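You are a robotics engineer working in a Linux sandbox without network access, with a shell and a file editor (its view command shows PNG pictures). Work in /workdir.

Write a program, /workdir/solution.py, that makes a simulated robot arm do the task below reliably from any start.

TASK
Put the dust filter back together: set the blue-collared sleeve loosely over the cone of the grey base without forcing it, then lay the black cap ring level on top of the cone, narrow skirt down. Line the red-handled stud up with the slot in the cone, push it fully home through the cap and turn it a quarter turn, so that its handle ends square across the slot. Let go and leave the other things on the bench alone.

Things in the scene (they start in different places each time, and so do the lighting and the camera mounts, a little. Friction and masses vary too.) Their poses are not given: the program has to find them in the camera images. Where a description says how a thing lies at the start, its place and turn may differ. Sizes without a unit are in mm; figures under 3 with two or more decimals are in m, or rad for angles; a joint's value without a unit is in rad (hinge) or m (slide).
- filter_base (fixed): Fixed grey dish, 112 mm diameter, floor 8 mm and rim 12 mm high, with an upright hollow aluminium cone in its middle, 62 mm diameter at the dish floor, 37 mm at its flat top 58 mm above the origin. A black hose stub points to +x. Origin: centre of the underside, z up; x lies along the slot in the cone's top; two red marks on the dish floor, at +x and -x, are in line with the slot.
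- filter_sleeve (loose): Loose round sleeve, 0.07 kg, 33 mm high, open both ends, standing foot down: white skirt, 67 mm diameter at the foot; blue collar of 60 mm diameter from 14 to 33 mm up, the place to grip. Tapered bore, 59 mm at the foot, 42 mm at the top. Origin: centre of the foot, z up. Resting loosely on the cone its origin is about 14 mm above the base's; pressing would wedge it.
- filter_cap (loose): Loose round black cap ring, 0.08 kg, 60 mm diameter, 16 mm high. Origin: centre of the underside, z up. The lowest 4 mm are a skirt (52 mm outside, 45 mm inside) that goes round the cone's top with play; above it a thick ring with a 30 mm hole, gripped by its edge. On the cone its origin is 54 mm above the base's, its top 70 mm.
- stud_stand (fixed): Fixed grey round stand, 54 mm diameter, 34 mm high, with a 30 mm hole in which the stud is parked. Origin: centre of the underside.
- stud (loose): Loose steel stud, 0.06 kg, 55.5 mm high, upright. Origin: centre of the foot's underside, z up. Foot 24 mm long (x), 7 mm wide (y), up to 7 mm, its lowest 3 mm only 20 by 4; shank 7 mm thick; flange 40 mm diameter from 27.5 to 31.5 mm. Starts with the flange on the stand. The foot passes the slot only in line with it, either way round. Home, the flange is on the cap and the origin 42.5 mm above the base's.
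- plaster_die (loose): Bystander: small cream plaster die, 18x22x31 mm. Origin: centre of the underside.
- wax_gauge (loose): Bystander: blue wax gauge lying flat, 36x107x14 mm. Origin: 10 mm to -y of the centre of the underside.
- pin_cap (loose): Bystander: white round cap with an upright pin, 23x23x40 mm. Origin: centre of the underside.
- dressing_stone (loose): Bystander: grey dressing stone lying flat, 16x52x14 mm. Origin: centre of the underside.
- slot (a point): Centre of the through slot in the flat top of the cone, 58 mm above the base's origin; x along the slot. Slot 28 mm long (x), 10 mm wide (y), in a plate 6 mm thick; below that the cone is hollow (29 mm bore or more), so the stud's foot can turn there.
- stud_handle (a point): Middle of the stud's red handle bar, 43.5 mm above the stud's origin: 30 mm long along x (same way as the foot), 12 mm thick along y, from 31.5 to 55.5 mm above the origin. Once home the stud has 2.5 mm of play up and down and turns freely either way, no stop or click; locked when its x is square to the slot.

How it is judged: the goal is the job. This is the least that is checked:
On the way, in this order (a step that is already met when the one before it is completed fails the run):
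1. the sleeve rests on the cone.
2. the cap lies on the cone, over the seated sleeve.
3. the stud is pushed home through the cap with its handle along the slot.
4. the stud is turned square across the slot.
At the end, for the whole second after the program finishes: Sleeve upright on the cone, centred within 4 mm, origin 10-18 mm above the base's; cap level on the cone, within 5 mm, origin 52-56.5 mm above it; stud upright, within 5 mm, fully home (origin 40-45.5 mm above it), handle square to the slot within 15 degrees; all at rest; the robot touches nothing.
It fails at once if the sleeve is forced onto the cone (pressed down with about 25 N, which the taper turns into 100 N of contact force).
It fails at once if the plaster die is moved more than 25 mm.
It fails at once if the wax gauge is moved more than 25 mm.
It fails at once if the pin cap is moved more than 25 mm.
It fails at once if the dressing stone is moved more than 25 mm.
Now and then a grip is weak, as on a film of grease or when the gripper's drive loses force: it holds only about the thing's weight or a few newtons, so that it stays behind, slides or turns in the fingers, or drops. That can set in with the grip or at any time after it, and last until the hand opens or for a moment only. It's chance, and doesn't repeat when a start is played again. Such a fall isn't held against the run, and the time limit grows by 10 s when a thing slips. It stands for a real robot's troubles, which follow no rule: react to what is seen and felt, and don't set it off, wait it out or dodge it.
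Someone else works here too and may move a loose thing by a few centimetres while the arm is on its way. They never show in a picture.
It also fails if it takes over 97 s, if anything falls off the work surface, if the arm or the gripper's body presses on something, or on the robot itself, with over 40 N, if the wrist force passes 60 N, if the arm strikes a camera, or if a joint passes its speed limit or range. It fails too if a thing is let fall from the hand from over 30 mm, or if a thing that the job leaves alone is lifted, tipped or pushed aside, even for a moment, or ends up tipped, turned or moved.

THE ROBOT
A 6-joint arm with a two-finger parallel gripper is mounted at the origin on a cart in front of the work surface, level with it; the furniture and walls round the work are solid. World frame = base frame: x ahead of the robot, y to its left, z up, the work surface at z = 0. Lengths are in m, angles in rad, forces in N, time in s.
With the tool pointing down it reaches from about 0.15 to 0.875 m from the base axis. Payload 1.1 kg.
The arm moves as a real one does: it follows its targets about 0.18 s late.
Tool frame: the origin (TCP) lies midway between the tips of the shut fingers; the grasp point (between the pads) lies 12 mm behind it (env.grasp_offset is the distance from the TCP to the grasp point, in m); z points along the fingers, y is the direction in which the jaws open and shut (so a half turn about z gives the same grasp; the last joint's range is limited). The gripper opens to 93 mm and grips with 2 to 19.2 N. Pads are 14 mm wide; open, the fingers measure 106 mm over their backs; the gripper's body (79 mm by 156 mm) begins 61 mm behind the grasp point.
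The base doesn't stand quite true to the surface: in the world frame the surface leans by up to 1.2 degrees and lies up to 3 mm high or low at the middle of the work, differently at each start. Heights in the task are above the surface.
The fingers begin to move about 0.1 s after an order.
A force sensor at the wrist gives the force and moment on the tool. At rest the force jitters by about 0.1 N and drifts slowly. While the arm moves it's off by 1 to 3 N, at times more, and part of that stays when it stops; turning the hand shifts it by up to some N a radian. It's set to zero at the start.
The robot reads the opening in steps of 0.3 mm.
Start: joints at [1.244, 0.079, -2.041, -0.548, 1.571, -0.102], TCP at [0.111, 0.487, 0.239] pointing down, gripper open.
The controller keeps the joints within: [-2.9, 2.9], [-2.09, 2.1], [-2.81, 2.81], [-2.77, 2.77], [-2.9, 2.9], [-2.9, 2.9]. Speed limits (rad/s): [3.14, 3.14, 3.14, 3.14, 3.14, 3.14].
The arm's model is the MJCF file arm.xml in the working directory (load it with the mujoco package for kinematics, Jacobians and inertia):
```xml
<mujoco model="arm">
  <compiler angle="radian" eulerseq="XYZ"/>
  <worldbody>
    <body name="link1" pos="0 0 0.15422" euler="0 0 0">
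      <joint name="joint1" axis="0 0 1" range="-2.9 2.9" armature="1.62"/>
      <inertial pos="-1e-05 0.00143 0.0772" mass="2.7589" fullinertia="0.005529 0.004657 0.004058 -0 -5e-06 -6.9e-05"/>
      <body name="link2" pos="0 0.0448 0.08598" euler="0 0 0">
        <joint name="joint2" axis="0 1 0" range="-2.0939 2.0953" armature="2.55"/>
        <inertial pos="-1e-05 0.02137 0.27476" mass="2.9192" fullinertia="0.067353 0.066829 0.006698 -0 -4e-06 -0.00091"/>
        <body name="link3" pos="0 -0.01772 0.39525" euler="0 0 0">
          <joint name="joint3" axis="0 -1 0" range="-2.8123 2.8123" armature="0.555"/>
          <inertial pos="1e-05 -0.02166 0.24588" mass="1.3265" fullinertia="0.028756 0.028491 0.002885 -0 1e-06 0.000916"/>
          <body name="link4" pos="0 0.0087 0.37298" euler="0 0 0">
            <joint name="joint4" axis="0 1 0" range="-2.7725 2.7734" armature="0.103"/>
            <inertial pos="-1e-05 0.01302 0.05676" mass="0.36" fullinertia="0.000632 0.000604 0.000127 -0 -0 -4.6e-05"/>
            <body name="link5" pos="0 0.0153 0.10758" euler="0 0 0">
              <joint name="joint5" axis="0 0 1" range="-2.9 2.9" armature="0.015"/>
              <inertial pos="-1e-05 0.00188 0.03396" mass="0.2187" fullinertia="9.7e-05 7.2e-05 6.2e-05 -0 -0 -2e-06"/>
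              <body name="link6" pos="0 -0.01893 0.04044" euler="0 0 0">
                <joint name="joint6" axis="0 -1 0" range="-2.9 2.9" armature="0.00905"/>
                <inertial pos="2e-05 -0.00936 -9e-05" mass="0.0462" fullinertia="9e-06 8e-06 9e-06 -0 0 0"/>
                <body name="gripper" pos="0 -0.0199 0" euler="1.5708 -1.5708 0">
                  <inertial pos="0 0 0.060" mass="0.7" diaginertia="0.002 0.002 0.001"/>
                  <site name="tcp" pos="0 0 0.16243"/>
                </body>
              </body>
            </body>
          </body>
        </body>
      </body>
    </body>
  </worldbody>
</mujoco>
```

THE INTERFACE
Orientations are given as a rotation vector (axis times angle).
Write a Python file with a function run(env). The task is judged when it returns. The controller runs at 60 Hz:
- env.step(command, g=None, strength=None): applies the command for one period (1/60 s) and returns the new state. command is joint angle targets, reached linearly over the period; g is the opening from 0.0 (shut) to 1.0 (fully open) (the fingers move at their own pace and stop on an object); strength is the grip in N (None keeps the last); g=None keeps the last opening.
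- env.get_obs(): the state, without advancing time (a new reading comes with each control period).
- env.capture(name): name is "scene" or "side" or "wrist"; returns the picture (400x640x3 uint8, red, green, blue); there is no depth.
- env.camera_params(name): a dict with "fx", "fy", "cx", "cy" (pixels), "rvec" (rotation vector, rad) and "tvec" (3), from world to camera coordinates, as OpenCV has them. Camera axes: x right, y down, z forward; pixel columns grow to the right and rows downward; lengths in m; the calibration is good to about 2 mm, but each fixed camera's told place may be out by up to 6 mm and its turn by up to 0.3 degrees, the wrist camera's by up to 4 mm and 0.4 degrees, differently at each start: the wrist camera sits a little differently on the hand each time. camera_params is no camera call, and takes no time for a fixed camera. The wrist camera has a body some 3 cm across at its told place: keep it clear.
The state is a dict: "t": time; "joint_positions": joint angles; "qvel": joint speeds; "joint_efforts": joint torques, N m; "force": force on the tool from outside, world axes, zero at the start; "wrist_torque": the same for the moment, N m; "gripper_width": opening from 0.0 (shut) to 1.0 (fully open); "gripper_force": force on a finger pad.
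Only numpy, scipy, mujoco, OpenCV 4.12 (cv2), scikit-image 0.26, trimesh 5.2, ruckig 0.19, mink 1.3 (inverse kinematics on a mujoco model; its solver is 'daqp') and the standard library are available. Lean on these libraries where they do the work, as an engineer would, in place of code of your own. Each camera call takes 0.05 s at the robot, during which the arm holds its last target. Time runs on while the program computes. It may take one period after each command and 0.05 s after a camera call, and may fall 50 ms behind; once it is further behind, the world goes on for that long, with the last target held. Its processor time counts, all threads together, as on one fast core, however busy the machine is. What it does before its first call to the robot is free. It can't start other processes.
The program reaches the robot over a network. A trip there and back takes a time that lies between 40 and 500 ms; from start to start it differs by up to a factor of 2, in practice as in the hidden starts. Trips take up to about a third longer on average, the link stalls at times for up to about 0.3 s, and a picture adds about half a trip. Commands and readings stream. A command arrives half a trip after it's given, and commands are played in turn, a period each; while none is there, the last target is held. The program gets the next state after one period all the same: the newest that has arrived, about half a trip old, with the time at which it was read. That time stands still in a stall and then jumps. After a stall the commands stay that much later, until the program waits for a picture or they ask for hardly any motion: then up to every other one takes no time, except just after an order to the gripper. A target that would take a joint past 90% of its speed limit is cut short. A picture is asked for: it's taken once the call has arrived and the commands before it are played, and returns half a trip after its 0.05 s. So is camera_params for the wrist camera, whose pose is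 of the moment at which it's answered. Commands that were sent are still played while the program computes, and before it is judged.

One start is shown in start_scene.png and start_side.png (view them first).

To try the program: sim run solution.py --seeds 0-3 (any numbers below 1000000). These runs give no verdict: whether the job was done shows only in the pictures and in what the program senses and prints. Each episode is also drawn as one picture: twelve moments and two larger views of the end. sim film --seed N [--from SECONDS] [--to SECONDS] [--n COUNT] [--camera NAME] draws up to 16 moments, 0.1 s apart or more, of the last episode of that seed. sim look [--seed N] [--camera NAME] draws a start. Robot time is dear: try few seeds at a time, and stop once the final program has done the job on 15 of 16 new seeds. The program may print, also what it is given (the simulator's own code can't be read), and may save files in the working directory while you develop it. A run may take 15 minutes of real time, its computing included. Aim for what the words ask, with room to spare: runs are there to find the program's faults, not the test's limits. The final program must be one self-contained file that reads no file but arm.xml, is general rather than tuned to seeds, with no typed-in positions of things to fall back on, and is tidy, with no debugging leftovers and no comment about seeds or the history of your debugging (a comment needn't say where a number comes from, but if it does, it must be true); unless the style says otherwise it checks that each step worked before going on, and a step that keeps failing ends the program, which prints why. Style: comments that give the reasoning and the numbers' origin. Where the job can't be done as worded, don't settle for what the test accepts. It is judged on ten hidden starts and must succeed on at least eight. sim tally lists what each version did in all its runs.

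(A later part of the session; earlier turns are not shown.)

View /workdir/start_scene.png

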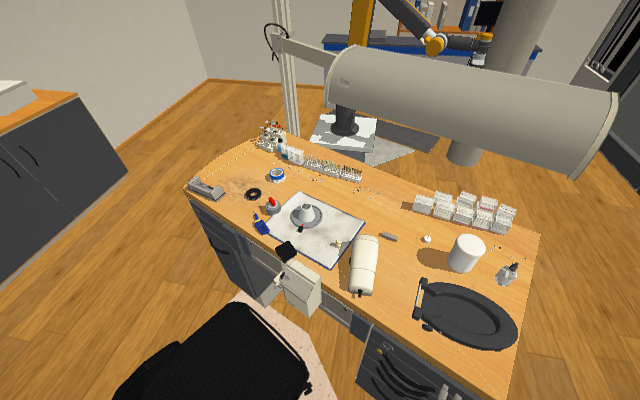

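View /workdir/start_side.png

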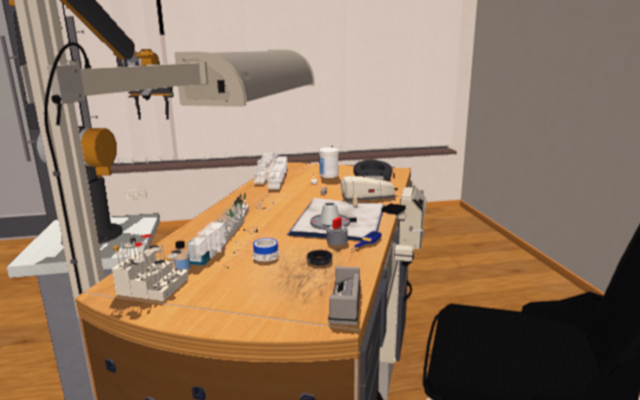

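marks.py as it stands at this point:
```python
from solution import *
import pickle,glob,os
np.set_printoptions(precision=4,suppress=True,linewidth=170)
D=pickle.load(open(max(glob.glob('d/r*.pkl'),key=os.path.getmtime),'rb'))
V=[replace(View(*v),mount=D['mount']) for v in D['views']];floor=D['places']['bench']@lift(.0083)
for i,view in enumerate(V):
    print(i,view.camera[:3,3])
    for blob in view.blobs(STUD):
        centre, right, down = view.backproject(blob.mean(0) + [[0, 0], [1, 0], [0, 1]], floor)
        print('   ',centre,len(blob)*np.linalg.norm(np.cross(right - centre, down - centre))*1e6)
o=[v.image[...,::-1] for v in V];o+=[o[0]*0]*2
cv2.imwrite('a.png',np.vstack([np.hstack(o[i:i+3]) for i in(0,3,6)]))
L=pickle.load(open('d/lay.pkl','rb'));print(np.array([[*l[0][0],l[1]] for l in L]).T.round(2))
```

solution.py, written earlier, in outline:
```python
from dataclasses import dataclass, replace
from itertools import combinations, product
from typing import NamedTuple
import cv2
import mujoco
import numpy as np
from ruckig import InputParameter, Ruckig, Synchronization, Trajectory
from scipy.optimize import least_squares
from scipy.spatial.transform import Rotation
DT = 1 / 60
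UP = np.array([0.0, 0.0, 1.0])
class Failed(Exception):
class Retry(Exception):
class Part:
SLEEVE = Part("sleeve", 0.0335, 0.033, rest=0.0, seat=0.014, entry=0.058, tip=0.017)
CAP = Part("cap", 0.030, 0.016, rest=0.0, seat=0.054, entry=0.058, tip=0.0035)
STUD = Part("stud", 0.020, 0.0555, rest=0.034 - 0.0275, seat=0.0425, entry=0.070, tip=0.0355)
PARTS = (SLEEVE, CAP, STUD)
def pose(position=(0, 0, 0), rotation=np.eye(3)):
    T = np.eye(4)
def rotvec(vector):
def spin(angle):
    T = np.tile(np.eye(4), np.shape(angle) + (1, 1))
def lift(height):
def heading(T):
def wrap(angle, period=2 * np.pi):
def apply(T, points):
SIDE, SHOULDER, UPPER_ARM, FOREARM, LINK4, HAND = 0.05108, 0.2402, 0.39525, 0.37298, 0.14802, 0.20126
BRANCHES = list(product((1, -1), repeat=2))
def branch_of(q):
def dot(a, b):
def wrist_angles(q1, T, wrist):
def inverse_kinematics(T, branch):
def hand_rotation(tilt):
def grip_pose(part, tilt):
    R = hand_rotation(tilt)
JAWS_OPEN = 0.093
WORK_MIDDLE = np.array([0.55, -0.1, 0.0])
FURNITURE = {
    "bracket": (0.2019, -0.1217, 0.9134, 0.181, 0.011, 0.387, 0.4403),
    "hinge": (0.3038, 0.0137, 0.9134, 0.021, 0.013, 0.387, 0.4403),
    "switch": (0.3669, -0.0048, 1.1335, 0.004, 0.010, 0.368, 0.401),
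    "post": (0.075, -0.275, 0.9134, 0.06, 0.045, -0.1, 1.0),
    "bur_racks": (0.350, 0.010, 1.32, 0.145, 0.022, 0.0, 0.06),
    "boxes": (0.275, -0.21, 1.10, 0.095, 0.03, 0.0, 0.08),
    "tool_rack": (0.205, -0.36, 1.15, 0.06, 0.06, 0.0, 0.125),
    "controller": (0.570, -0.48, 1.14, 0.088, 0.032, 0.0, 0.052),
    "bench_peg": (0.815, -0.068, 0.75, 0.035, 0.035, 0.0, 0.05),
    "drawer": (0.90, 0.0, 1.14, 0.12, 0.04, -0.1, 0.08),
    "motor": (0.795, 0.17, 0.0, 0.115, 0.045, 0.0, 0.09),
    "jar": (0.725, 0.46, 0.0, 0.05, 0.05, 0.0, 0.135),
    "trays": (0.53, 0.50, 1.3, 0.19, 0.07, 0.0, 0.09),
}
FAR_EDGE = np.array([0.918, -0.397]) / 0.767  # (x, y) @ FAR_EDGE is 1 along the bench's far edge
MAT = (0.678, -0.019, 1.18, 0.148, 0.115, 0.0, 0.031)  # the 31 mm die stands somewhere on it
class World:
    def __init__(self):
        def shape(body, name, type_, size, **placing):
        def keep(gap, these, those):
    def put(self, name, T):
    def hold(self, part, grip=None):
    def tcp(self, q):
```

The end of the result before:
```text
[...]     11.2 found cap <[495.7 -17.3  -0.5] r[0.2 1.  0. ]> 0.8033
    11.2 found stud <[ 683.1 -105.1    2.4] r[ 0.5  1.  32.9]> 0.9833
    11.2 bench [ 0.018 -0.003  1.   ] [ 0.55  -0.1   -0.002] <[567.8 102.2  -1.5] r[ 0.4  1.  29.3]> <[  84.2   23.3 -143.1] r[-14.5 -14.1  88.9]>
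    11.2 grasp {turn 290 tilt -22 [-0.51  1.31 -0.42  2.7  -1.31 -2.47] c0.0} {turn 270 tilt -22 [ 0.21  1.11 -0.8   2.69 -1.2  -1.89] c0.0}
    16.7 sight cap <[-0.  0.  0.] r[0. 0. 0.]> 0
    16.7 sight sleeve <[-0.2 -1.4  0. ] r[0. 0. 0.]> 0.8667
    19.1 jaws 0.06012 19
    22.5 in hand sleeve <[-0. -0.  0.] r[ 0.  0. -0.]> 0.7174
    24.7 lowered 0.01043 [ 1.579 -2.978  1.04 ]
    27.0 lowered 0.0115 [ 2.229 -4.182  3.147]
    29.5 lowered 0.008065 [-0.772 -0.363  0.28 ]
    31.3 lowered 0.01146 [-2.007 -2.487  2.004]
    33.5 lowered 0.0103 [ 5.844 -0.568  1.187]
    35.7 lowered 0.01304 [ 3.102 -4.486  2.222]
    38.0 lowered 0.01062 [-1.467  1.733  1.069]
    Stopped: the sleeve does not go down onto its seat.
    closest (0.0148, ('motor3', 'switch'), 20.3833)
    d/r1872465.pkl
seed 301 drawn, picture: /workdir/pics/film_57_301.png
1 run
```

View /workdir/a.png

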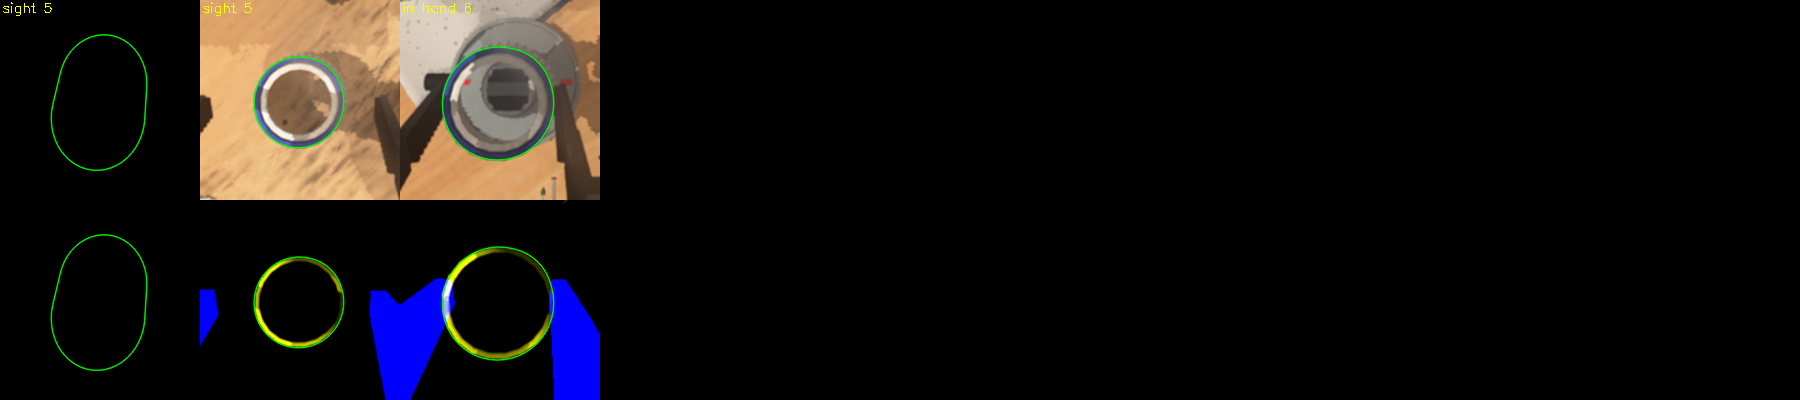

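```bash
cd /workdir && cat > fp.py <<'EOF'
from solution import *
import pickle,sys
np.set_printoptions(precision=2,suppress=True,linewidth=170)
D=pickle.load(open('d/r1872465.pkl','rb'));W=World();B=np.linalg.inv(D['places']['dish']);G=np.linalg.inv(grip_pose(SLEEVE,np.radians(-22.5)))
for q,o,g in D['log'][::4]:
    if 22.3<o['t']<27.3: print('%.2f'%o['t'],(B@W.tcp(q)@G)[:3,3]*1000-[0,0,14],(B@W.tcp(o['joint_positions'])@G)[:3,3]*1000-[0,0,14],o['force'],o['wrist_torque'],o['gripper_force'].__round__(1))
EOF
python fp.py
```

```text
22.37 [-0.78  0.61 53.99] [-0.76 -0.13 53.68] [ 0.58  0.23 -0.85] [ 0.17  0.1  -0.01] 19.0
22.43 [-0.78  0.61 53.99] [-0.81  0.08 53.75] [ 0.64  0.38 -0.63] [0.17 0.11 0.  ] 19.0
22.50 [-0.78  0.61 53.99] [-0.81  0.25 53.82] [ 0.46  0.37 -0.49] [ 0.18  0.11 -0.  ] 19.0
22.69 [-0.77  0.61 53.94] [-0.79  0.51 53.94] [ 0.65  0.51 -0.83] [0.17 0.1  0.01] 19.0
22.76 [-0.76  0.6  52.84] [-0.78  0.55 53.96] [ 0.63  0.57 -0.7 ] [0.17 0.11 0.01] 7.0
22.82 [-0.71  0.56 50.38] [-0.78  0.58 53.95] [ 0.58  0.37 -0.4 ] [ 0.17  0.11 -0.  ] 7.0
22.89 [-0.67  0.53 47.75] [-0.65  0.55 53.79] [ 0.53  0.41 -0.49] [0.17 0.11 0.01] 7.0
22.96 [-0.62  0.49 45.13] [-0.39  0.45 53.42] [ 0.46 -0.04 -0.7 ] [0.16 0.08 0.02] 7.0
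23.02 [-0.57  0.45 42.5 ] [-0.17  0.38 52.07] [ 0.47  0.59 -0.68] [0.17 0.1  0.01] 7.0
23.09 [-0.53  0.42 39.87] [-0.2   0.38 49.61] [ 0.55  0.85 -0.71] [0.16 0.1  0.01] 7.0
23.16 [-0.48  0.38 37.25] [-0.32  0.39 46.69] [ 0.33 -0.13 -0.55] [ 0.18  0.1  -0.  ] 7.0
23.23 [-0.43  0.34 34.62] [-0.4   0.4  43.73] [ 0.49  0.13 -0.07] [ 0.17  0.1  -0.01] 7.0
23.29 [-0.39  0.31 32.  ] [-0.44  0.39 40.88] [ 0.39  0.12 -0.49] [ 0.18  0.1  -0.  ] 7.0
23.36 [-0.34  0.27 29.37] [-0.43  0.37 38.12] [ 0.32 -0.15 -0.1 ] [ 0.18  0.1  -0.  ] 7.0
23.43 [-0.29  0.23 26.74] [-0.4   0.34 35.42] [ 0.38 -0.03 -0.56] [ 0.17  0.1  -0.01] 7.0
23.49 [-0.25  0.2  24.12] [-0.37  0.31 32.75] [ 0.65  0.28 -1.47] [ 0.18  0.11 -0.  ] 7.0
23.56 [-0.2   0.16 21.49] [-0.33  0.28 30.1 ] [ 0.81  0.47 -1.19] [0.17 0.1  0.  ] 7.0
23.62 [-0.16  0.12 18.86] [-0.28  0.25 27.45] [ 0.23 -0.48 -0.62] [0.17 0.1  0.  ] 7.0
23.69 [-0.11  0.09 16.24] [-0.24  0.22 24.82] [ 0.53 -0.36 -0.5 ] [0.17 0.1  0.01] 7.0
23.76 [-0.06  0.05 13.61] [-0.19  0.18 22.19] [ 0.5  -0.08 -1.04] [ 0.17  0.1  -0.01] 7.0
23.82 [-0.02  0.02 11.15] [-0.14  0.15 19.56] [ 0.18  0.28 -0.62] [ 0.18  0.09 -0.  ] 7.0
23.89 [-0.    0.   10.05] [-0.1   0.12 16.93] [ 0.82  0.23 -1.6 ] [ 0.17  0.11 -0.  ] 7.0
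23.96 [ 0. -0. 10.] [-0.08  0.08 14.39] [ 0.33  0.34 -1.  ] [0.12 0.09 0.  ] 7.0
24.02 [ 0.   -0.    9.89] [-0.18 -0.15 12.46] [ 1.15 -1.38  0.24] [-0.09  0.03 -0.03] 7.0
24.09 [ 0.   -0.    9.31] [-0.23 -0.32 11.42] [ 0.78 -1.85  0.74] [-0.26  0.01 -0.04] 7.0
24.16 [-0.07 -0.13  9.5 ] [-0.22 -0.41 10.95] [ 0.66 -2.46  1.32] [-0.38  0.02 -0.07] 7.0
24.23 [-0.22 -0.39 11.04] [-0.18 -0.49 10.59] [ 0.67 -2.78  1.71] [-0.51  0.04 -0.09] 7.0
24.29 [-0.22 -0.39 11.04] [-0.19 -0.54 10.39] [ 0.66 -3.19  1.67] [-0.56  0.02 -0.09] 7.0
24.36 [-0.22 -0.39 11.04] [-0.19 -0.54 10.39] [ 0.47 -3.13  1.7 ] [-0.55  0.02 -0.09] 7.0
24.43 [-0.22 -0.39 11.04] [-0.19 -0.54 10.39] [ 0.63 -3.18  1.69] [-0.54  0.02 -0.09] 7.0
24.49 [-0.22 -0.39 11.04] [-0.2  -0.54 10.39] [ 0.74 -3.16  1.59] [-0.53 -0.   -0.08] 7.0
24.56 [-0.22 -0.39 11.04] [-0.21 -0.53 10.4 ] [ 1.13 -3.18  1.44] [-0.51 -0.06 -0.05] 7.0
24.62 [-0.22 -0.39 11.04] [-0.22 -0.53 10.41] [ 1.23 -3.11  1.23] [-0.49 -0.12 -0.02] 7.0
24.69 [-0.22 -0.39 11.04] [-0.24 -0.52 10.42] [ 1.68 -3.09  0.97] [-0.48 -0.15 -0.01] 7.0
24.76 [-0.22 -0.39 11.1 ] [-0.25 -0.51 10.44] [ 1.77 -3.07  1.09] [-0.47 -0.19  0.01] 7.0
24.82 [-0.25 -0.41 12.39] [-0.27 -0.51 10.45] [ 2.16 -2.95  1.02] [-0.46 -0.21  0.03] 7.0
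24.89 [-0.3  -0.44 15.08] [-0.31 -0.5  10.47] [ 2.18 -3.02  0.81] [-0.44 -0.24  0.03] 7.0
24.96 [-0.33 -0.45 16.36] [-0.38 -0.45 10.7 ] [ 2.52 -2.87 -0.06] [-0.41 -0.24  0.04] 7.0
25.02 [-0.33 -0.45 16.43] [-0.48 -0.24 11.77] [ 1.91 -2.72 -1.36] [-0.28 -0.08 -0.02] 7.0
25.09 [-0.33 -0.45 16.43] [-0.48  0.1  13.34] [ 0.46 -1.18 -1.17] [-0.04  0.03 -0.01] 7.0
25.16 [-0.33 -0.45 16.43] [-0.39  0.25 14.64] [ 0.23 -0.14 -0.27] [ 0.14  0.1  -0.01] 7.0
25.23 [-0.33 -0.45 16.43] [-0.33  0.25 15.39] [ 0.45  0.29 -0.35] [0.17 0.1  0.  ] 7.0
25.29 [-0.33 -0.45 16.43] [-0.33  0.18 15.75] [ 0.57 -0.02 -0.48] [ 0.17  0.09 -0.01] 7.0
25.36 [-0.33 -0.45 16.43] [-0.37  0.06 15.94] [ 0.43 -0.18 -0.62] [ 0.17  0.11 -0.01] 7.0
25.43 [-0.33 -0.45 16.43] [-0.41 -0.04 16.04] [ 0.62 -0.01 -0.74] [0.17 0.11 0.  ] 7.0
25.49 [-0.33 -0.45 16.43] [-0.43 -0.11 16.11] [ 0.56  0.14 -0.75] [ 0.18  0.11 -0.  ] 7.0
25.56 [-0.3  -0.27 16.4 ] [-0.44 -0.16 16.17] [ 0.63  0.28 -0.59] [ 0.17  0.1  -0.01] 7.0
25.62 [-0.14  0.66 16.24] [-0.45 -0.21 16.21] [ 0.59  0.42 -0.69] [ 0.17  0.11 -0.  ] 7.0
25.69 [-0.01  1.42 16.11] [-0.45 -0.22 16.24] [ 0.44  0.3  -0.55] [0.17 0.11 0.01] 7.0
25.76 [ 0.   1.5 16.1] [-0.39 -0.12 16.3 ] [ 0.66  0.09 -0.7 ] [0.17 0.11 0.01] 7.0
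25.82 [ 0.    1.5  15.94] [-0.21  0.3  16.37] [ 0.59 -0.06 -0.67] [0.18 0.1  0.01] 7.0
25.89 [ 0.    1.5  14.52] [-0.05  0.66 16.42] [ 0.57 -0.82 -0.75] [ 0.03  0.08 -0.02] 7.0
25.96 [ 0.    1.5  12.14] [-0.04  0.72 16.42] [ 0.86 -1.2  -0.73] [-0.02  0.04 -0.01] 7.0
25.98 [ 0.    1.5  10.66] [-0.07  0.73 16.39] [ 1.37 -1.24 -0.63] [-0.03 -0.01  0.01] 7.0
25.98 [ 0.    1.5  10.66] [-0.07  0.73 16.39] [ 1.37 -1.24 -0.63] [-0.03 -0.01  0.01] 7.0
25.98 [ 0.    1.5  10.66] [-0.07  0.73 16.39] [ 1.37 -1.24 -0.63] [-0.03 -0.01  0.01] 7.0
26.23 [ 0.    1.5  10.05] [ 0.17  0.43 14.3 ] [ 1.   -3.27  1.57] [-0.63 -0.07 -0.07] 7.0
26.29 [ 0.   1.5 10. ] [ 0.11  0.4  13.51] [ 0.89 -3.89  1.95] [-0.71 -0.08 -0.08] 7.0
26.36 [0.   1.5  9.89] [-0.02  0.34 12.77] [ 1.24 -4.68  3.07] [-0.91 -0.15 -0.08] 7.0
26.43 [0.   1.5  9.31] [-0.11  0.25 12.28] [ 1.41 -5.    4.  ] [-1.08 -0.18 -0.1 ] 7.0
26.49 [-0.05  1.06  9.83] [-0.16  0.17 11.96] [ 1.22 -5.29  4.8 ] [-1.13 -0.19 -0.11] 7.0
26.56 [-0.16  0.19 12.03] [-0.19  0.11 11.71] [ 1.22 -5.74  4.96] [-1.18 -0.17 -0.12] 7.0
26.62 [-0.16  0.19 12.03] [-0.22  0.03 11.48] [ 1.25 -5.62  4.74] [-1.15 -0.17 -0.12] 7.0
26.69 [-0.16  0.19 12.03] [-0.22  0.01 11.48] [ 1.3  -4.84  4.17] [-0.99 -0.12 -0.12] 7.0
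26.76 [-0.16  0.19 12.03] [-0.23 -0.01 11.48] [ 1.3  -4.21  3.87] [-0.89 -0.11 -0.11] 7.0
26.82 [-0.16  0.19 12.03] [-0.23 -0.01 11.49] [ 1.41 -4.24  3.81] [-0.88 -0.15 -0.09] 7.0
26.89 [-0.16  0.19 12.03] [-0.24 -0.01 11.49] [ 1.73 -4.31  3.48] [-0.86 -0.2  -0.06] 7.0
26.96 [-0.16  0.19 12.03] [-0.25 -0.   11.5 ] [ 1.93 -4.28  3.24] [-0.85 -0.23 -0.05] 7.0
27.02 [-0.16  0.19 12.03] [-0.25 -0.   11.5 ] [ 2.38 -4.12  3.2 ] [-0.84 -0.27 -0.04] 7.0
27.09 [-0.16  0.19 12.09] [-0.26  0.   11.51] [ 2.46 -4.18  3.23] [-0.84 -0.3  -0.02] 7.0
27.16 [-0.2   0.16 13.4 ] [-0.26  0.01 11.51] [ 2.66 -4.47  3.15] [-0.85 -0.33 -0.01] 7.0
27.23 [-0.29  0.1  16.13] [-0.27  0.01 11.51] [ 2.58 -4.41  2.73] [-0.84 -0.36  0.  ] 7.0
27.29 [-0.34  0.07 17.44] [-0.26  0.03 11.64] [ 2.86 -4.95  0.65] [-0.81 -0.32  0.  ] 7.0
```

```bash
cd /workdir && python marks.py | head -40; cat > cal.py <<'EOF'
from solution import *
import pickle,glob,os
np.set_printoptions(precision=1,suppress=True,linewidth=200)
for f in sorted(glob.glob('d/r*.pkl'),key=os.path.getmtime):
    D=pickle.load(open(f,'rb'));b=D['places']['dish']
    print(f,b[:2,3]*1000,*[(p,(T-b@lift({x.name:x for x in PARTS}[p].seat))[:2,3]*1000) for n,p,T,i in D['over'] if n=='placed'])
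EOF
python cal.py | sed 's/array//g'
```

View /workdir/a.png

```text
0 [ 0.7137 -0.267   0.3635]
    [ 0.6804 -0.082   0.0043] 719.8526212353034
    [0.6064 0.1237 0.0062] 56.376832042817206
    [0.5295 0.0804 0.0075] 42.81918457509195
1 [ 0.5009 -0.3621  0.283 ]
2 [ 0.6557 -0.2645  0.2291]
    [ 0.6916 -0.0674  0.0041] 1250.9921297522528
    [0.6064 0.1237 0.0062] 63.127360891273156
    [0.5297 0.0807 0.0075] 52.068709908956414
    [-0.0942 -0.3455  0.0176] 664.553771592741
    [-0.1029 -0.2932  0.0179] 915.295896908314
3 [ 0.7412 -0.1324  0.2456]
    [ 0.6713 -0.0989  0.0044] 706.4126742506527
    [0.6065 0.1237 0.0062] 51.812879160023726
    [0.4897 0.698  0.01  ] 256.2602510465929
    [-0.1175 -0.3687  0.0179] 979.9037078516149
4 [0.6259 0.0021 0.3056]
    [0.6063 0.1238 0.0062] 46.76368452194972
    [0.8309 0.1395 0.0022] 74.74173142141001
    [ 0.3526 -0.1551  0.01  ] 12.427087646620382
5 [ 0.5691 -0.3518  0.2173]
6 [0.5638 0.0676 0.2506]
    [0.8367 0.1335 0.0021] 72.49687818539824
    [0.6033 0.121  0.0063] 20.30294256868469
    [0.5271 0.0776 0.0075] 12.391564799063055
[[ 0.67  0.61  0.5   0.62  0.54  0.64  0.62  0.68  0.58  0.53  0.62  0.7   0.65  0.7   0.63  0.52  0.58  0.56  0.68  0.6   0.53  0.61  0.65  0.6   0.54  0.49  0.52
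   0.69  0.6   0.58  0.56  0.67  0.53  0.51  0.56  0.56  0.53  0.6   0.64  0.64  0.59  0.68  0.69  0.56  0.48  0.57  0.6   0.7 ]
 [ 0.06 -0.01  0.07  0.07  0.07  0.03 -0.06 -0.08  0.15  0.13 -0.01  0.04 -0.01  0.02  0.05  0.04 -0.05  0.11 -0.05  0.08  0.11 -0.09  0.    0.11  0.13 -0.01  0.14
   0.    0.05  0.13  0.03  0.02 -0.04  0.01  0.03  0.07 -0.05  0.14 -0.06  0.    0.06 -0.01  0.01  0.02  0.01 -0.04  0.17  0.01]
 [-0.75 -0.24 -0.2  -0.56  0.31  0.37 -0.51 -0.63 -0.48 -0.35  0.44  0.17 -0.22 -0.21 -0.57 -0.56 -0.15 -0.59  0.22 -0.57  0.   -0.21  0.21 -0.57 -0.65 -0.4   0.1
  -0.1  -0.31 -0.52  0.15  0.55 -0.15  0.38  0.16 -0.4  -0.56  0.35  0.24  0.4   0.51  0.37  0.06 -0.56  0.2   0.4   0.53 -0.34]]
d/r1823598.pkl [536.4 147.5] ('sleeve', ([-0.1, -0.6])) ('cap', ([1.4, 0.1])) ('stud', ([ 0.8, -0.1]))
d/r174783.pkl [658.8 -65.1] ('sleeve', ([-0.1, -0.4])) ('cap', ([ 0.2, -0.1])) ('stud', ([0. , 0.1]))
d/r1948821.pkl [505.4 115.3] ('sleeve', ([-0.1, -1.5])) ('cap', ([-0.1, -0.5])) ('stud', ([0.6, 0.2]))
d/r1147357.pkl [673.2  55.8] ('sleeve', ([-0. , -1.2])) ('cap', ([-0.3,  0.3])) ('stud', ([0.5, 0.1])) ('stud', ([0.3, 0.1]))
d/r274817.pkl [674.8 -86.2] ('sleeve', ([ 0. , -1.4])) ('cap', ([-0.2,  0. ]))
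d/r1496023.pkl [505.9  68.2] ('sleeve', ([-0.6, -0.5])) ('cap', ([-0.3, -0.4])) ('stud', ([ 1. , -0.2]))
d/r790933.pkl [553.9  66.8] ('sleeve', ([-0.3, -1.5])) ('cap', ([-0.3,  0.2]))
d/r244805.pkl [618.9  -5.8] ('sleeve', ([ 0.2, -0.4])) ('cap', ([-0.2, -0. ])) ('stud', ([0.5, 0.1])) ('stud', ([0.5, 0.1]))
d/r1481402.pkl [657.   25.9] ('sleeve', ([-0.1, -1. ])) ('cap', ([-0. , -0.5])) ('stud', ([-0.1,  0. ])) ('stud', ([-0.4,  0.6]))
d/r1745439.pkl [625.  -54.1] ('sleeve', ([ 0.5, -1. ])) ('cap', ([-0.1, -0. ])) ('stud', ([ 0.2, -0.3])) ('stud', ([-0.1, -0.2]))
d/r873797.pkl [626.6  71.5] ('sleeve', ([1. , 0.7])) ('cap', ([-0.1, -0.6])) ('stud', ([ 0.9, -0. ]))
d/r796802.pkl [628.3  -9.4] ('sleeve', ([ 0.1, -0.3])) ('cap', ([-0.1, -0.3])) ('stud', ([1., 0.]))
d/r768743.pkl [681.9 -83.6] ('sleeve', ([ 2.7, -1.2])) ('cap', ([ 0.2, -0. ])) ('stud', ([0.9, 0. ]))
d/r1385959.pkl [542.5 127.2] ('sleeve', ([-0.2, -0.1])) ('cap', ([-0.8, -0.1])) ('stud', ([0.9, 0.5])) ('stud', ([0.4, 0.9]))
d/r1334270.pkl [588.9 146.8] ('sleeve', ([0.4, 0.3])) ('cap', ([-0.1,  0.1])) ('stud', ([-0.3,  1. ]))
d/r253232.pkl [705.9  40.6] ('sleeve', ([0.1, 0.1])) ('cap', ([-0.1, -0.3])) ('stud', ([1. , 0.1]))
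d/r198862.pkl [653.2 -12.4] ('sleeve', ([ 0.2, -0.7])) ('cap', ([0.3, 0.1])) ('stud', ([0.7, 0.4]))
d/r326439.pkl [700.7  18.3] ('sleeve', ([-0.4, -0.3])) ('cap', ([ 0.4, -0.2])) ('stud', ([ 1.3, -1. ])) ('stud', ([ 1.5, -0.9]))
d/r1678439.pkl [631.7  48.6] ('sleeve', ([ 0.1, -0.5])) ('cap', ([-0.4,  0.1])) ('stud', ([1.3, 0.3]))
d/r1126707.pkl [654.9 -39.4] ('sleeve', ([-0.3, -0.3])) ('cap', ([-0. ,  0.3])) ('stud', ([0.8, 0.1]))
d/r1766376.pkl [512.8  43. ] ('sleeve', ([-0.4, -1.6])) ('cap', ([ 0.4, -0.2])) ('stud', ([0.5, 0.1])) ('stud', ([0. , 0.1]))
d/r1872465.pkl [567.8 102.2]
```

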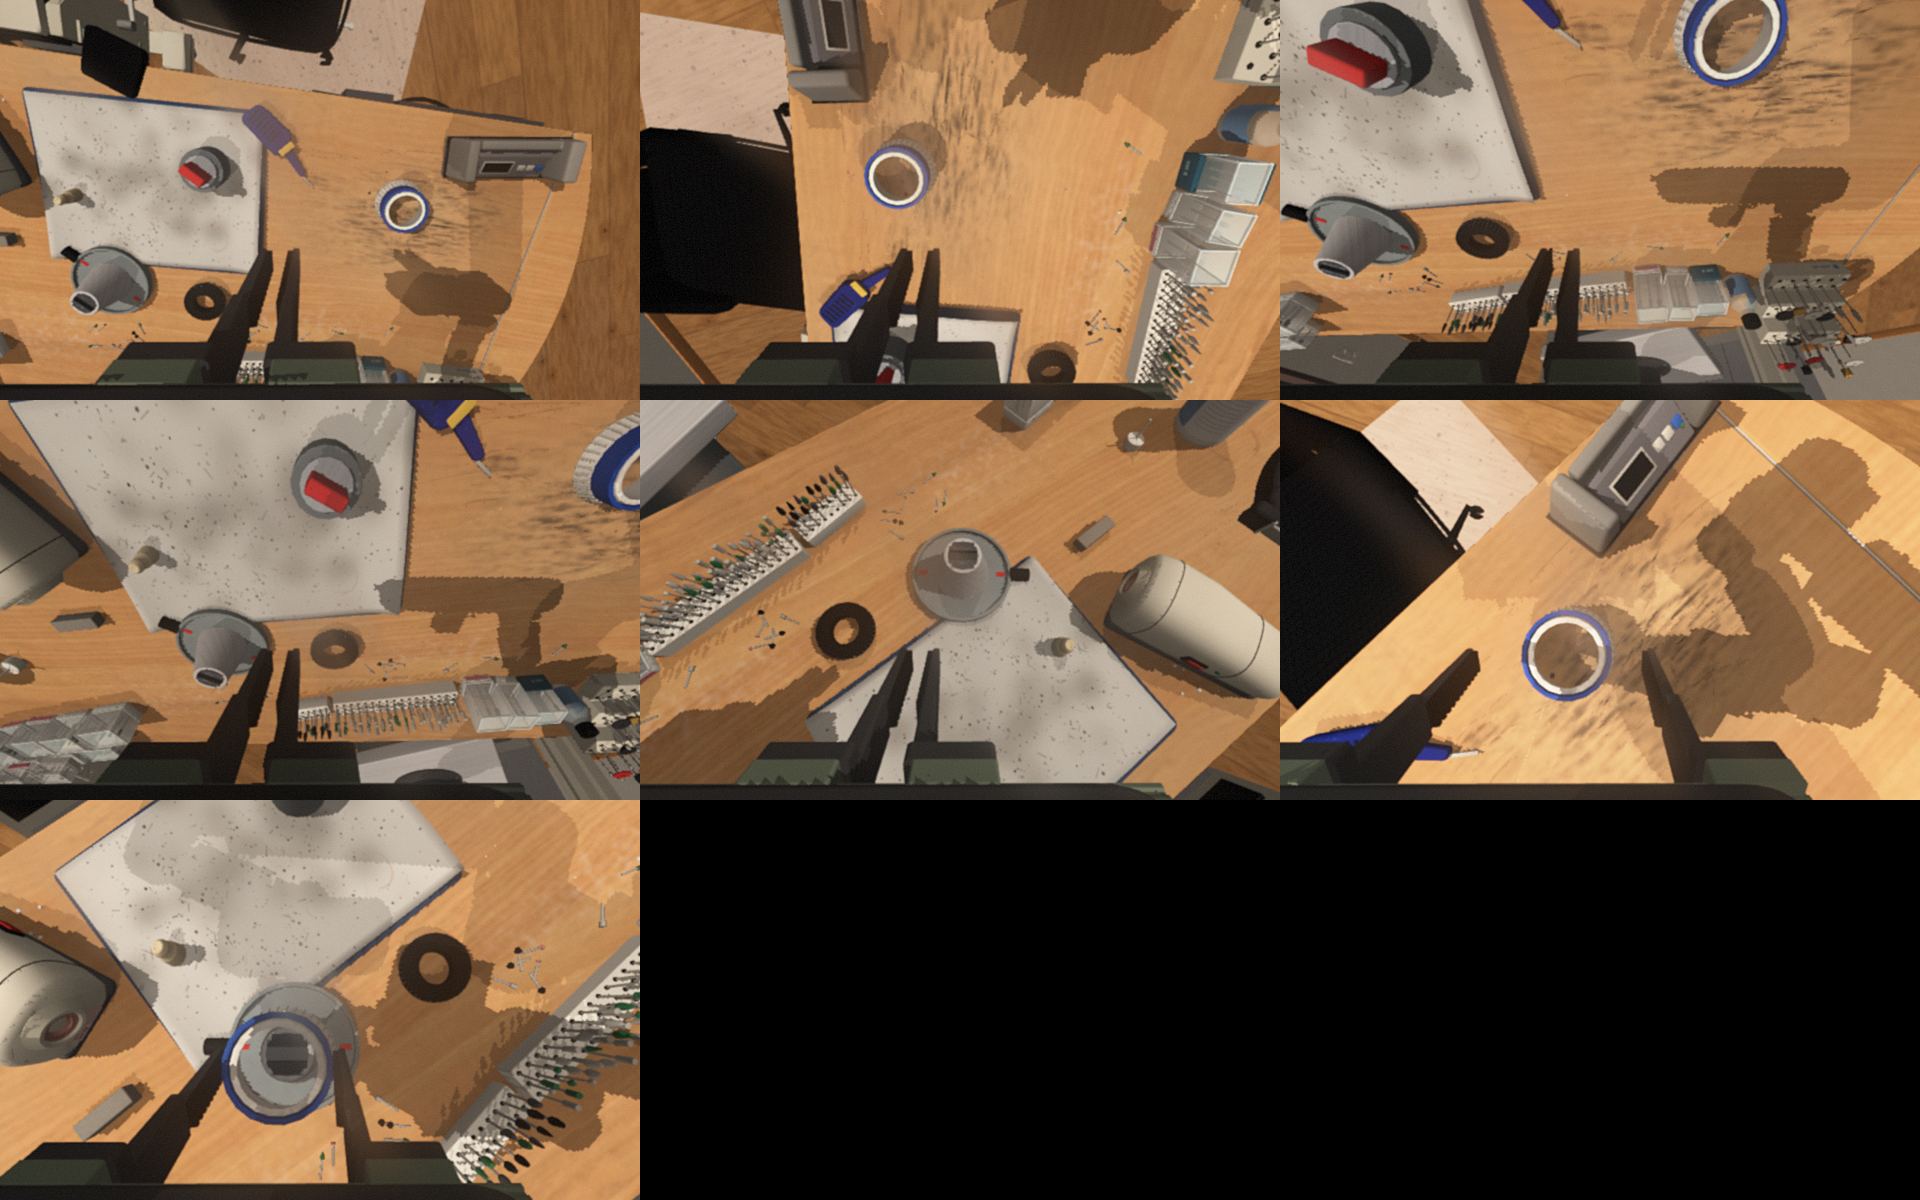

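```bash
cd /workdir && cat > ih.py <<'EOF'
from solution import *
import pickle,glob,os
np.set_printoptions(precision=2,suppress=True,linewidth=200)
PP={x.name:x for x in PARTS}
def f(T): return (T[:3,3]*1000).round(1),np.degrees(Rotation.from_matrix(T[:3,:3]).as_rotvec()).round(1)
for fn in sorted(glob.glob('d/r*.pkl'),key=os.path.getmtime):
    D=pickle.load(open(fn,'rb'))
    for n,p,T,i in D['over']:
        if n=='in hand' and p=='sleeve':
            v=View(*D['views'][i]);p=PP[p]
            pts,nr,e,k=trace_outline(v,p,T,4);m=dot(v.project(apply(T,pts))-e,nr)
            s=''
            for fr in([.0003]*3+[0]*3,[.0003,.0003,.01,0,.01,0],[.002,.002,.01,0,.3,0]):
                F=fit_pose([v],p,T,fr,(8,4,3) if fr[4] else (3,3));s+=' | %s %s %.2f'%(*f(np.linalg.inv(T)@F.T),F.support)
            print(fn[2:],round(np.degrees(np.arccos(-v.camera[2,2]))),'%.1f %.1f'%(np.median(m),m.std()),s)
            last=v,T
v,T=last;c=v.project(T[:3,3]+[0,0,.03]);S=6;M=np.array([[S,0,450-S*c[0]],[0,S,450-S*c[1]]]);t=cv2.warpAffine(v.image[...,::-1],M,(900,900),flags=cv2.INTER_CUBIC)
for X,r,z in((T,.03,.033),(T,.021,.033),(T,.0335,0),(D['places']['dish'],.0185,.058),(D['places']['dish'],.056,.012)):
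    for u in v.project(apply(X,drum(r,z,z)))*S+M[:,2]: cv2.circle(t,tuple(map(int,u)),2,(0,255,0) if z else (0,0,255),-1)
cv2.imwrite('a.png',t)
W=World()
for q,o,g in D['log'][::9]:
    if 17.5<o['t']<22.5: print('%.2f'%o['t'],W.tcp(o['joint_positions'])[:3,3]*1000,o['force'],o['wrist_torque'],o['gripper_force'].__round__(1),o['gripper_width']*93)
EOF
python ih.py
```

View /workdir/a.png

```text
r1823598.pkl 8 -1.1 0.4  | [-0.1  0.1  0.1] [ 0.  0. -0.] 0.96 | [-0.1 -0.1  1.6] [-0. -0. -0.] 1.00 | [-0.3 -0.3  2.6] [-0.   0.4 -0. ] 0.98
r174783.pkl 36 -0.0 0.3  | [ 0.1  0.  -0. ] [ 0. -0. -0.] 1.00 | [ 0.1  0.  -0. ] [-0. -0. -0.] 1.00 | [ 0.1 -0.   0. ] [-0.  -0.1 -0. ] 1.00
r1948821.pkl 1 -0.0 0.5  | [ 0.  0. -0.] [ 0. -0.  0.] 0.93 | [ 0.   0.  -0.1] [0. 0. 0.] 0.93 | [ 0.  -0.   0.1] [ 0.   0.2 -0. ] 0.93
r1147357.pkl 6 -0.1 0.4  | [ 0.  -0.1 -0. ] [-0.  0. -0.] 0.98 | [ 0.  -0.1 -0.2] [ 0. -0. -0.] 0.98 | [ 1.  -0.2  0.8] [-0.  -1.9 -0. ] 1.00
r274817.pkl 33 -0.1 0.4  | [-0.1  0.   0. ] [-0. -0.  0.] 1.00 | [-0.  -0.   0.3] [-0.  -0.1  0. ] 1.00 | [ 0.6 -0.   0.4] [-0.  -1.7  0. ] 1.00
r1496023.pkl 14 -0.4 0.5  | [-0.  -0.1  0. ] [0. 0. 0.] 0.98 | [-0.  -0.1  0.2] [ 0. -0.  0.] 0.98 | [ 0.3 -0.3  1. ] [ 0.  -0.7  0. ] 1.00
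r790933.pkl 12 -0.3 0.6  | [ 0.1 -0.1  0. ] [ 0.  0. -0.] 0.98 | [ 0.1 -0.1  0. ] [ 0.  0. -0.] 0.98 | [ 0.5 -0.3  1.1] [-0.  -0.6 -0. ] 0.98
r244805.pkl 15 -0.4 0.8  | [0.1 0.  0. ] [-0.  0. -0.] 0.91 | [ 0.1 -0.   1.1] [-0.  0.  0.] 0.93 | [ 0.1 -0.1  1.5] [-0.  0.  0.] 0.93
r1481402.pkl 48 0.1 0.4  | [ 0. -0. -0.] [-0.  0.  0.] 1.00 | [ 0.  -0.  -0.1] [-0.  -0.1  0. ] 1.00 | [ 0.1 -0.  -0.1] [-0.  -0.3  0. ] 1.00
r1745439.pkl 39 -0.8 0.3  | [ 0. -0.  0.] [ 0. -0. -0.] 1.00 | [-0.1 -0.   0. ] [0.  0.2 0. ] 1.00 | [-0.1 -0.   0.2] [ 0.  1. -0.] 1.00
r873797.pkl 42 0.0 0.3  | [0. 0. 0.] [ 0. -0.  0.] 1.00 | [0. 0. 0.] [ 0.  -0.1  0. ] 1.00 | [ 0.4 -0.   0.2] [ 0.  -0.5  0. ] 1.00
r796802.pkl 6 -0.3 0.4  | [-0. -0.  0.] [ 0. -0.  0.] 0.98 | [ 0.  -0.   0.2] [ 0. -0.  0.] 0.98 | [ 0.7 -0.2  1. ] [ 0.  -1.3  0. ] 0.98
r768743.pkl 63 -0.5 0.4  | [ 0. -0.  0.] [-0. -0.  0.] 1.00 | [-0. -0.  0.] [0.  0.1 0. ] 1.00 | [ 0.2 -0.1  0.1] [-0.   0.4 -0. ] 1.00
r1385959.pkl 38 -0.2 0.3  | [ 0.  0. -0.] [0. 0. 0.] 1.00 | [ 0.  0. -0.] [0. 0. 0.] 1.00 | [0.2 0.  0.1] [0.  0.1 0. ] 1.00
r1334270.pkl 33 -0.0 0.3  | [-0. -0.  0.] [-0. -0.  0.] 1.00 | [ 0. -0.  0.] [-0. -0.  0.] 1.00 | [ 0.1 -0.   0.1] [-0.  -0.1  0. ] 1.00
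r253232.pkl 42 -0.3 0.3  | [0.  0.1 0. ] [-0. -0. -0.] 1.00 | [0.  0.1 0. ] [ 0. -0. -0.] 1.00 | [0.4 0.1 0.2] [ 0.  -0.1 -0. ] 1.00
r198862.pkl 2 0.0 0.6  | [0. 0. 0.] [ 0.  0. -0.] 0.98 | [-0.   0.   0.1] [ 0.   0.1 -0. ] 0.98 | [-1.  -0.1 -0.1] [ 0.   2.5 -0. ] 0.98
r326439.pkl 13 1.1 1.1  | [-0.3 -0.2 -0.1] [0. 0. 0.] 0.86 | [-0.4  0.  -3.1] [ 0.  -0.1  0. ] 0.95 | [-1.6  0.  -3.4] [0.  2.2 0. ] 0.98
r1678439.pkl 22 -0.2 0.4  | [ 0. -0.  0.] [ 0. -0.  0.] 1.00 | [-0.  -0.   0.4] [0. 0. 0.] 1.00 | [-0.7 -0.2  1.1] [ 0.   1.2 -0. ] 1.00
r1126707.pkl 33 -0.3 0.2  | [-0.  0.  0.] [ 0. -0. -0.] 1.00 | [-0.  0. -0.] [ 0. -0. -0.] 1.00 | [-0.1 -0.1  0.5] [ 0.  -0.4 -0. ] 1.00
r1766376.pkl 25 -0.2 0.7  | [0. 0. 0.] [ 0. -0.  0.] 0.89 | [-0.  -0.   0.4] [ 0. -0.  0.] 0.91 | [ 0.4 -0.3  0.9] [ 0.  -1.4  0. ] 0.93
r1872465.pkl 4 -0.4 0.4  | [-0. -0.  0.] [ 0.  0. -0.] 0.72 | [ 0.  -0.   0.3] [ 0. -0. -0.] 0.73 | [ 0.8 -0.2  1.3] [ 0.  -1.4 -0. ] 0.73
17.58 [ 580.14 -322.07   52.57] [0.61 0.38 0.28] [0.14 0.06 0.01] 0.0 92.8891430412371
17.73 [ 580.51 -322.45   50.06] [ 0.69 -0.48  0.47] [ 0.15  0.05 -0.  ] 0.0 92.8891430412371
17.88 [ 580.14 -322.51   43.45] [ 0.95 -0.12  0.37] [0.15 0.05 0.  ] 0.0 92.8891430412371
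18.03 [ 579.92 -322.66   37.02] [0.58 0.43 0.36] [0.15 0.06 0.  ] 0.0 92.8891430412371
18.18 [ 579.84 -322.88   30.98] [ 0.4   0.4  -0.48] [ 0.16  0.04 -0.  ] 0.0 92.8891430412371
18.33 [ 579.8  -323.09   25.04] [ 0.18 -0.2   0.33] [ 0.15  0.05 -0.  ] 0.0 92.8891430412371
18.48 [ 579.71 -323.24   19.49] [ 0.81 -0.08 -0.23] [ 0.16  0.06 -0.01] 0.0 92.8891430412371
18.63 [ 579.68 -323.3    17.24] [0.6  0.29 0.18] [0.16 0.06 0.  ] 0.0 92.8891430412371
18.78 [ 579.76 -323.35   16.98] [0.31 0.02 0.3 ] [0.15 0.05 0.  ] 0.0 92.8891430412371
18.93 [ 579.77 -323.35   16.89] [0.48 0.31 0.29] [0.15 0.05 0.01] 0.0 70.04262242268041
19.08 [ 579.78 -323.34   16.87] [0.49 0.26 0.49] [0.13 0.06 0.  ] 19.0 60.12242268041238
19.23 [ 579.78 -323.34   16.87] [0.47 0.   0.44] [ 0.12  0.05 -0.01] 19.0 60.12242268041238
19.38 [ 579.23 -323.02   17.82] [ 0.31  0.63 -1.47] [0.2  0.09 0.01] 19.0 60.12242268041238
19.53 [ 578.94 -322.86   27.32] [ 0.74 -0.27 -0.74] [0.19 0.08 0.  ] 19.0 60.12242268041238
19.68 [ 579.55 -323.2    40.01] [ 0.4   0.94 -0.14] [0.19 0.07 0.02] 19.0 60.12242268041238
19.83 [ 579.9  -323.4    49.66] [ 0.4   0.54 -0.29] [0.18 0.07 0.01] 19.0 60.12242268041238
19.98 [ 581.36 -323.54   53.3 ] [ 0.04 -0.05 -0.59] [ 0.17  0.12 -0.02] 19.0 60.12242268041238
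20.13 [ 599.   -316.     63.52] [-0.59 -0.27 -0.61] [ 0.16  0.13 -0.02] 19.0 60.12242268041238
20.28 [ 631.25 -296.17   79.74] [ 0.1  -0.72 -0.71] [ 0.21  0.12 -0.  ] 19.0 60.12242268041238
20.43 [ 654.65 -277.44   92.62] [ 1.28 -0.23 -0.54] [0.21 0.15 0.02] 19.0 60.12242268041238
20.58 [ 667.6  -257.04   96.56] [-0.68 -1.58 -0.33] [ 0.14  0.22 -0.05] 19.0 60.12242268041238
20.73 [ 687.34 -206.02   98.26] [-0.96 -0.13 -0.51] [ 0.13  0.21 -0.05] 19.0 60.12242268041238
20.88 [ 709.17 -122.94   99.99] [ 0.18  0.31 -1.75] [0.19 0.21 0.01] 19.0 60.12242268041238
21.03 [720.17 -43.   101.38] [ 0.1   0.91 -1.59] [0.24 0.25 0.05] 19.0 60.12242268041238
21.18 [721.97   1.65 102.02] [-0.6   0.54 -0.43] [0.22 0.31 0.02] 19.0 60.12242268041238
21.33 [716.03  17.22  98.41] [ 1.88 -0.51 -0.09] [ 0.13  0.25 -0.01] 19.0 60.12242268041238
21.48 [697.58  34.78  93.59] [ 0.8   0.51 -0.31] [ 0.12  0.21 -0.01] 19.0 60.12242268041238
21.63 [662.1   60.22  88.5 ] [ 0.68  0.06 -1.38] [0.16 0.18 0.01] 19.0 60.12242268041238
21.78 [619.12  82.53  86.2 ] [ 0.05 -0.51  0.05] [ 0.19  0.18 -0.  ] 19.0 60.12242268041238
21.93 [587.11  94.47  86.11] [-0.12 -0.15  0.06] [ 0.19  0.17 -0.01] 19.0 60.12242268041238
22.08 [574.01  98.13  86.16] [ 0.58  0.64 -0.46] [0.17 0.14 0.01] 19.0 60.12242268041238
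22.23 [570.86  98.74  85.84] [ 0.36  0.47 -0.8 ] [ 0.17  0.13 -0.  ] 19.0 60.12242268041238
22.38 [570.1   99.12  85.88] [ 0.5   0.35 -0.56] [ 0.17  0.1  -0.  ] 19.0 60.12242268041238
```

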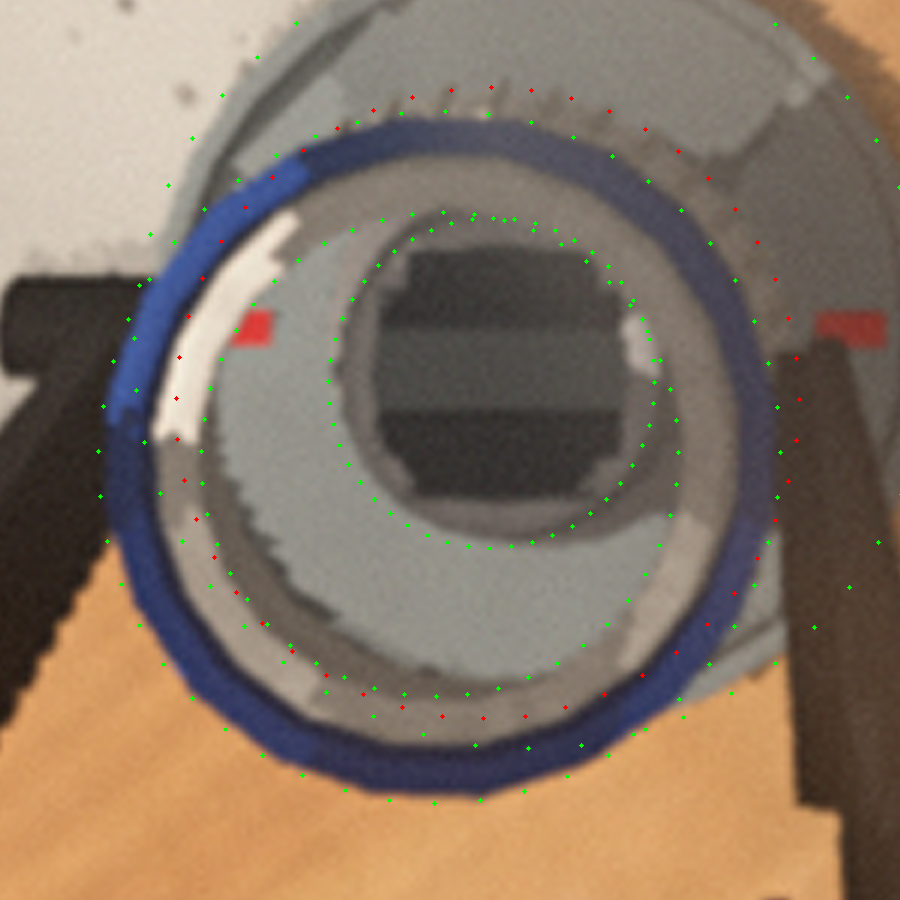

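```bash
cd /workdir && sim film --seed 301 --from 22.5 --to 25.5 --n 6 --camera wrist; cat > fp2.py <<'EOF'
from solution import *
import pickle,glob,os
np.set_printoptions(precision=1,suppress=True,linewidth=170)
W=World()
for fn in sorted(glob.glob('d/r*.pkl'),key=os.path.getmtime):
    D=pickle.load(open(fn,'rb'));B=np.linalg.inv(D['places']['dish']@lift(.014))
    n,p,T,i=[o for o in D['over'] if o[:2]==('in hand','sleeve')][-1];G=np.linalg.inv(D['views'][i][2])@T
    R=[(o['t'],(B@W.tcp(o['joint_positions'])@G)[:3,3]*1000,B[:3,:3]@o['force'],o['wrist_torque']) for q,o,g in D['log'] if g and g>.05]
    R=[r for r in R if np.hypot(*r[1][:2])<6 and r[1][2]<24]
    m0,f0=R[0][3],R[0][2];on=False;s=[]
    for t,p,f,m in R:
        c=np.linalg.norm(m-m0)>(.05 if on else .12)
        if c and not on:s.append('%.1f %s'%(t,p))
        on=c
    print(fn,s,'end',R[-1][1],R[-1][2]-f0)
EOF
python fp2.py
```

```text
picture: /workdir/pics/part_10_301.png
d/r1823598.pkl [] end [-0.1  0.4  0.1] [-0.6 -0.2  0.2]
d/r174783.pkl [] end [-0.1 -0.   2.1] [ 0.7 -0.4  0.3]
d/r1948821.pkl ['27.2 [ 0.  -0.3  4.3]'] end [-0.3 -1.2 -0. ] [-2.7 -5.2  3.5]
d/r1147357.pkl ['25.1 [ 0.1 -0.2  4.3]'] end [ 0.2 -0.3  3.7] [ 0.6 -0.7  0.8]
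d/r274817.pkl ['25.7 [0.  0.1 5.2]'] end [ 0.2 -0.2  4.1] [ 0.8 -0.7  0.1]
d/r1496023.pkl [] end [-0.2  0.1  2.2] [ 0.5  0.1 -0. ]
d/r790933.pkl ['22.1 [-0.4 -0.1  3.7]'] end [-0.3 -0.5  2.2] [-1.1 -1.9  0.8]
d/r244805.pkl [] end [0.1 0.  2.4] [ 0.1 -0.5  0.8]
d/r1481402.pkl ['23.4 [-0.1 -0.1  3. ]'] end [-0.1 -0.2  2.3] [-0.2 -0.9  0.7]
d/r1745439.pkl [] end [-0.   0.   2.2] [ 0.3 -0.4 -0.2]
d/r873797.pkl [] end [-0.1  0.   2.2] [ 0.2 -0.2 -0.4]
d/r796802.pkl [] end [-0.   0.   2.2] [-0.3  0.1 -0.1]
d/r768743.pkl [] end [-0.  -0.   2.4] [-0.1 -0.1  0.4]
d/r1385959.pkl [] end [-0.1  0.   2.1] [-0.7 -0.   0.3]
d/r1334270.pkl [] end [-0.1  0.   2.2] [-0.4 -0.9 -0.1]
d/r253232.pkl [] end [-0.3 -0.1  2.2] [ 0.4 -0.4 -0.2]
d/r198862.pkl ['20.9 [-0. -0.  3.]'] end [ 0.1 -0.1  2.4] [-0.1 -2.1  1.3]
d/r326439.pkl ['23.4 [-0.4 -0.3 10.5]'] end [-0.3 -0.6  6.4] [ 0.  -1.5  0.5]
d/r1678439.pkl [] end [-0.1  0.   2.2] [ 0.6 -0.7  0.6]
d/r1126707.pkl [] end [-0.  -0.1  2.1] [ 0.1 -0.1 -0.5]
d/r1766376.pkl ['23.8 [ 0.1 -0.1  4.7]'] end [ 0.1 -0.5  2.4] [ 0.2 -4.2  3.1]
d/r1872465.pkl ['24.0 [-0.2  0.  13.3]', '25.9 [-0.1  0.7 16.4]', '28.7 [ 0.  -1.3 11.1]', '30.4 [ 1.2 -1.4 15.5]', '32.7 [-1.2  0.4 14.1]', '34.8 [-0.5  1.2 17.4]', '37.0 [ 0.4 -1.6 19.9]'] end [-0.3 -2.9 16.5] [-0.2  0.3  0.3]
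```

View /workdir/pics/part_10_301.png

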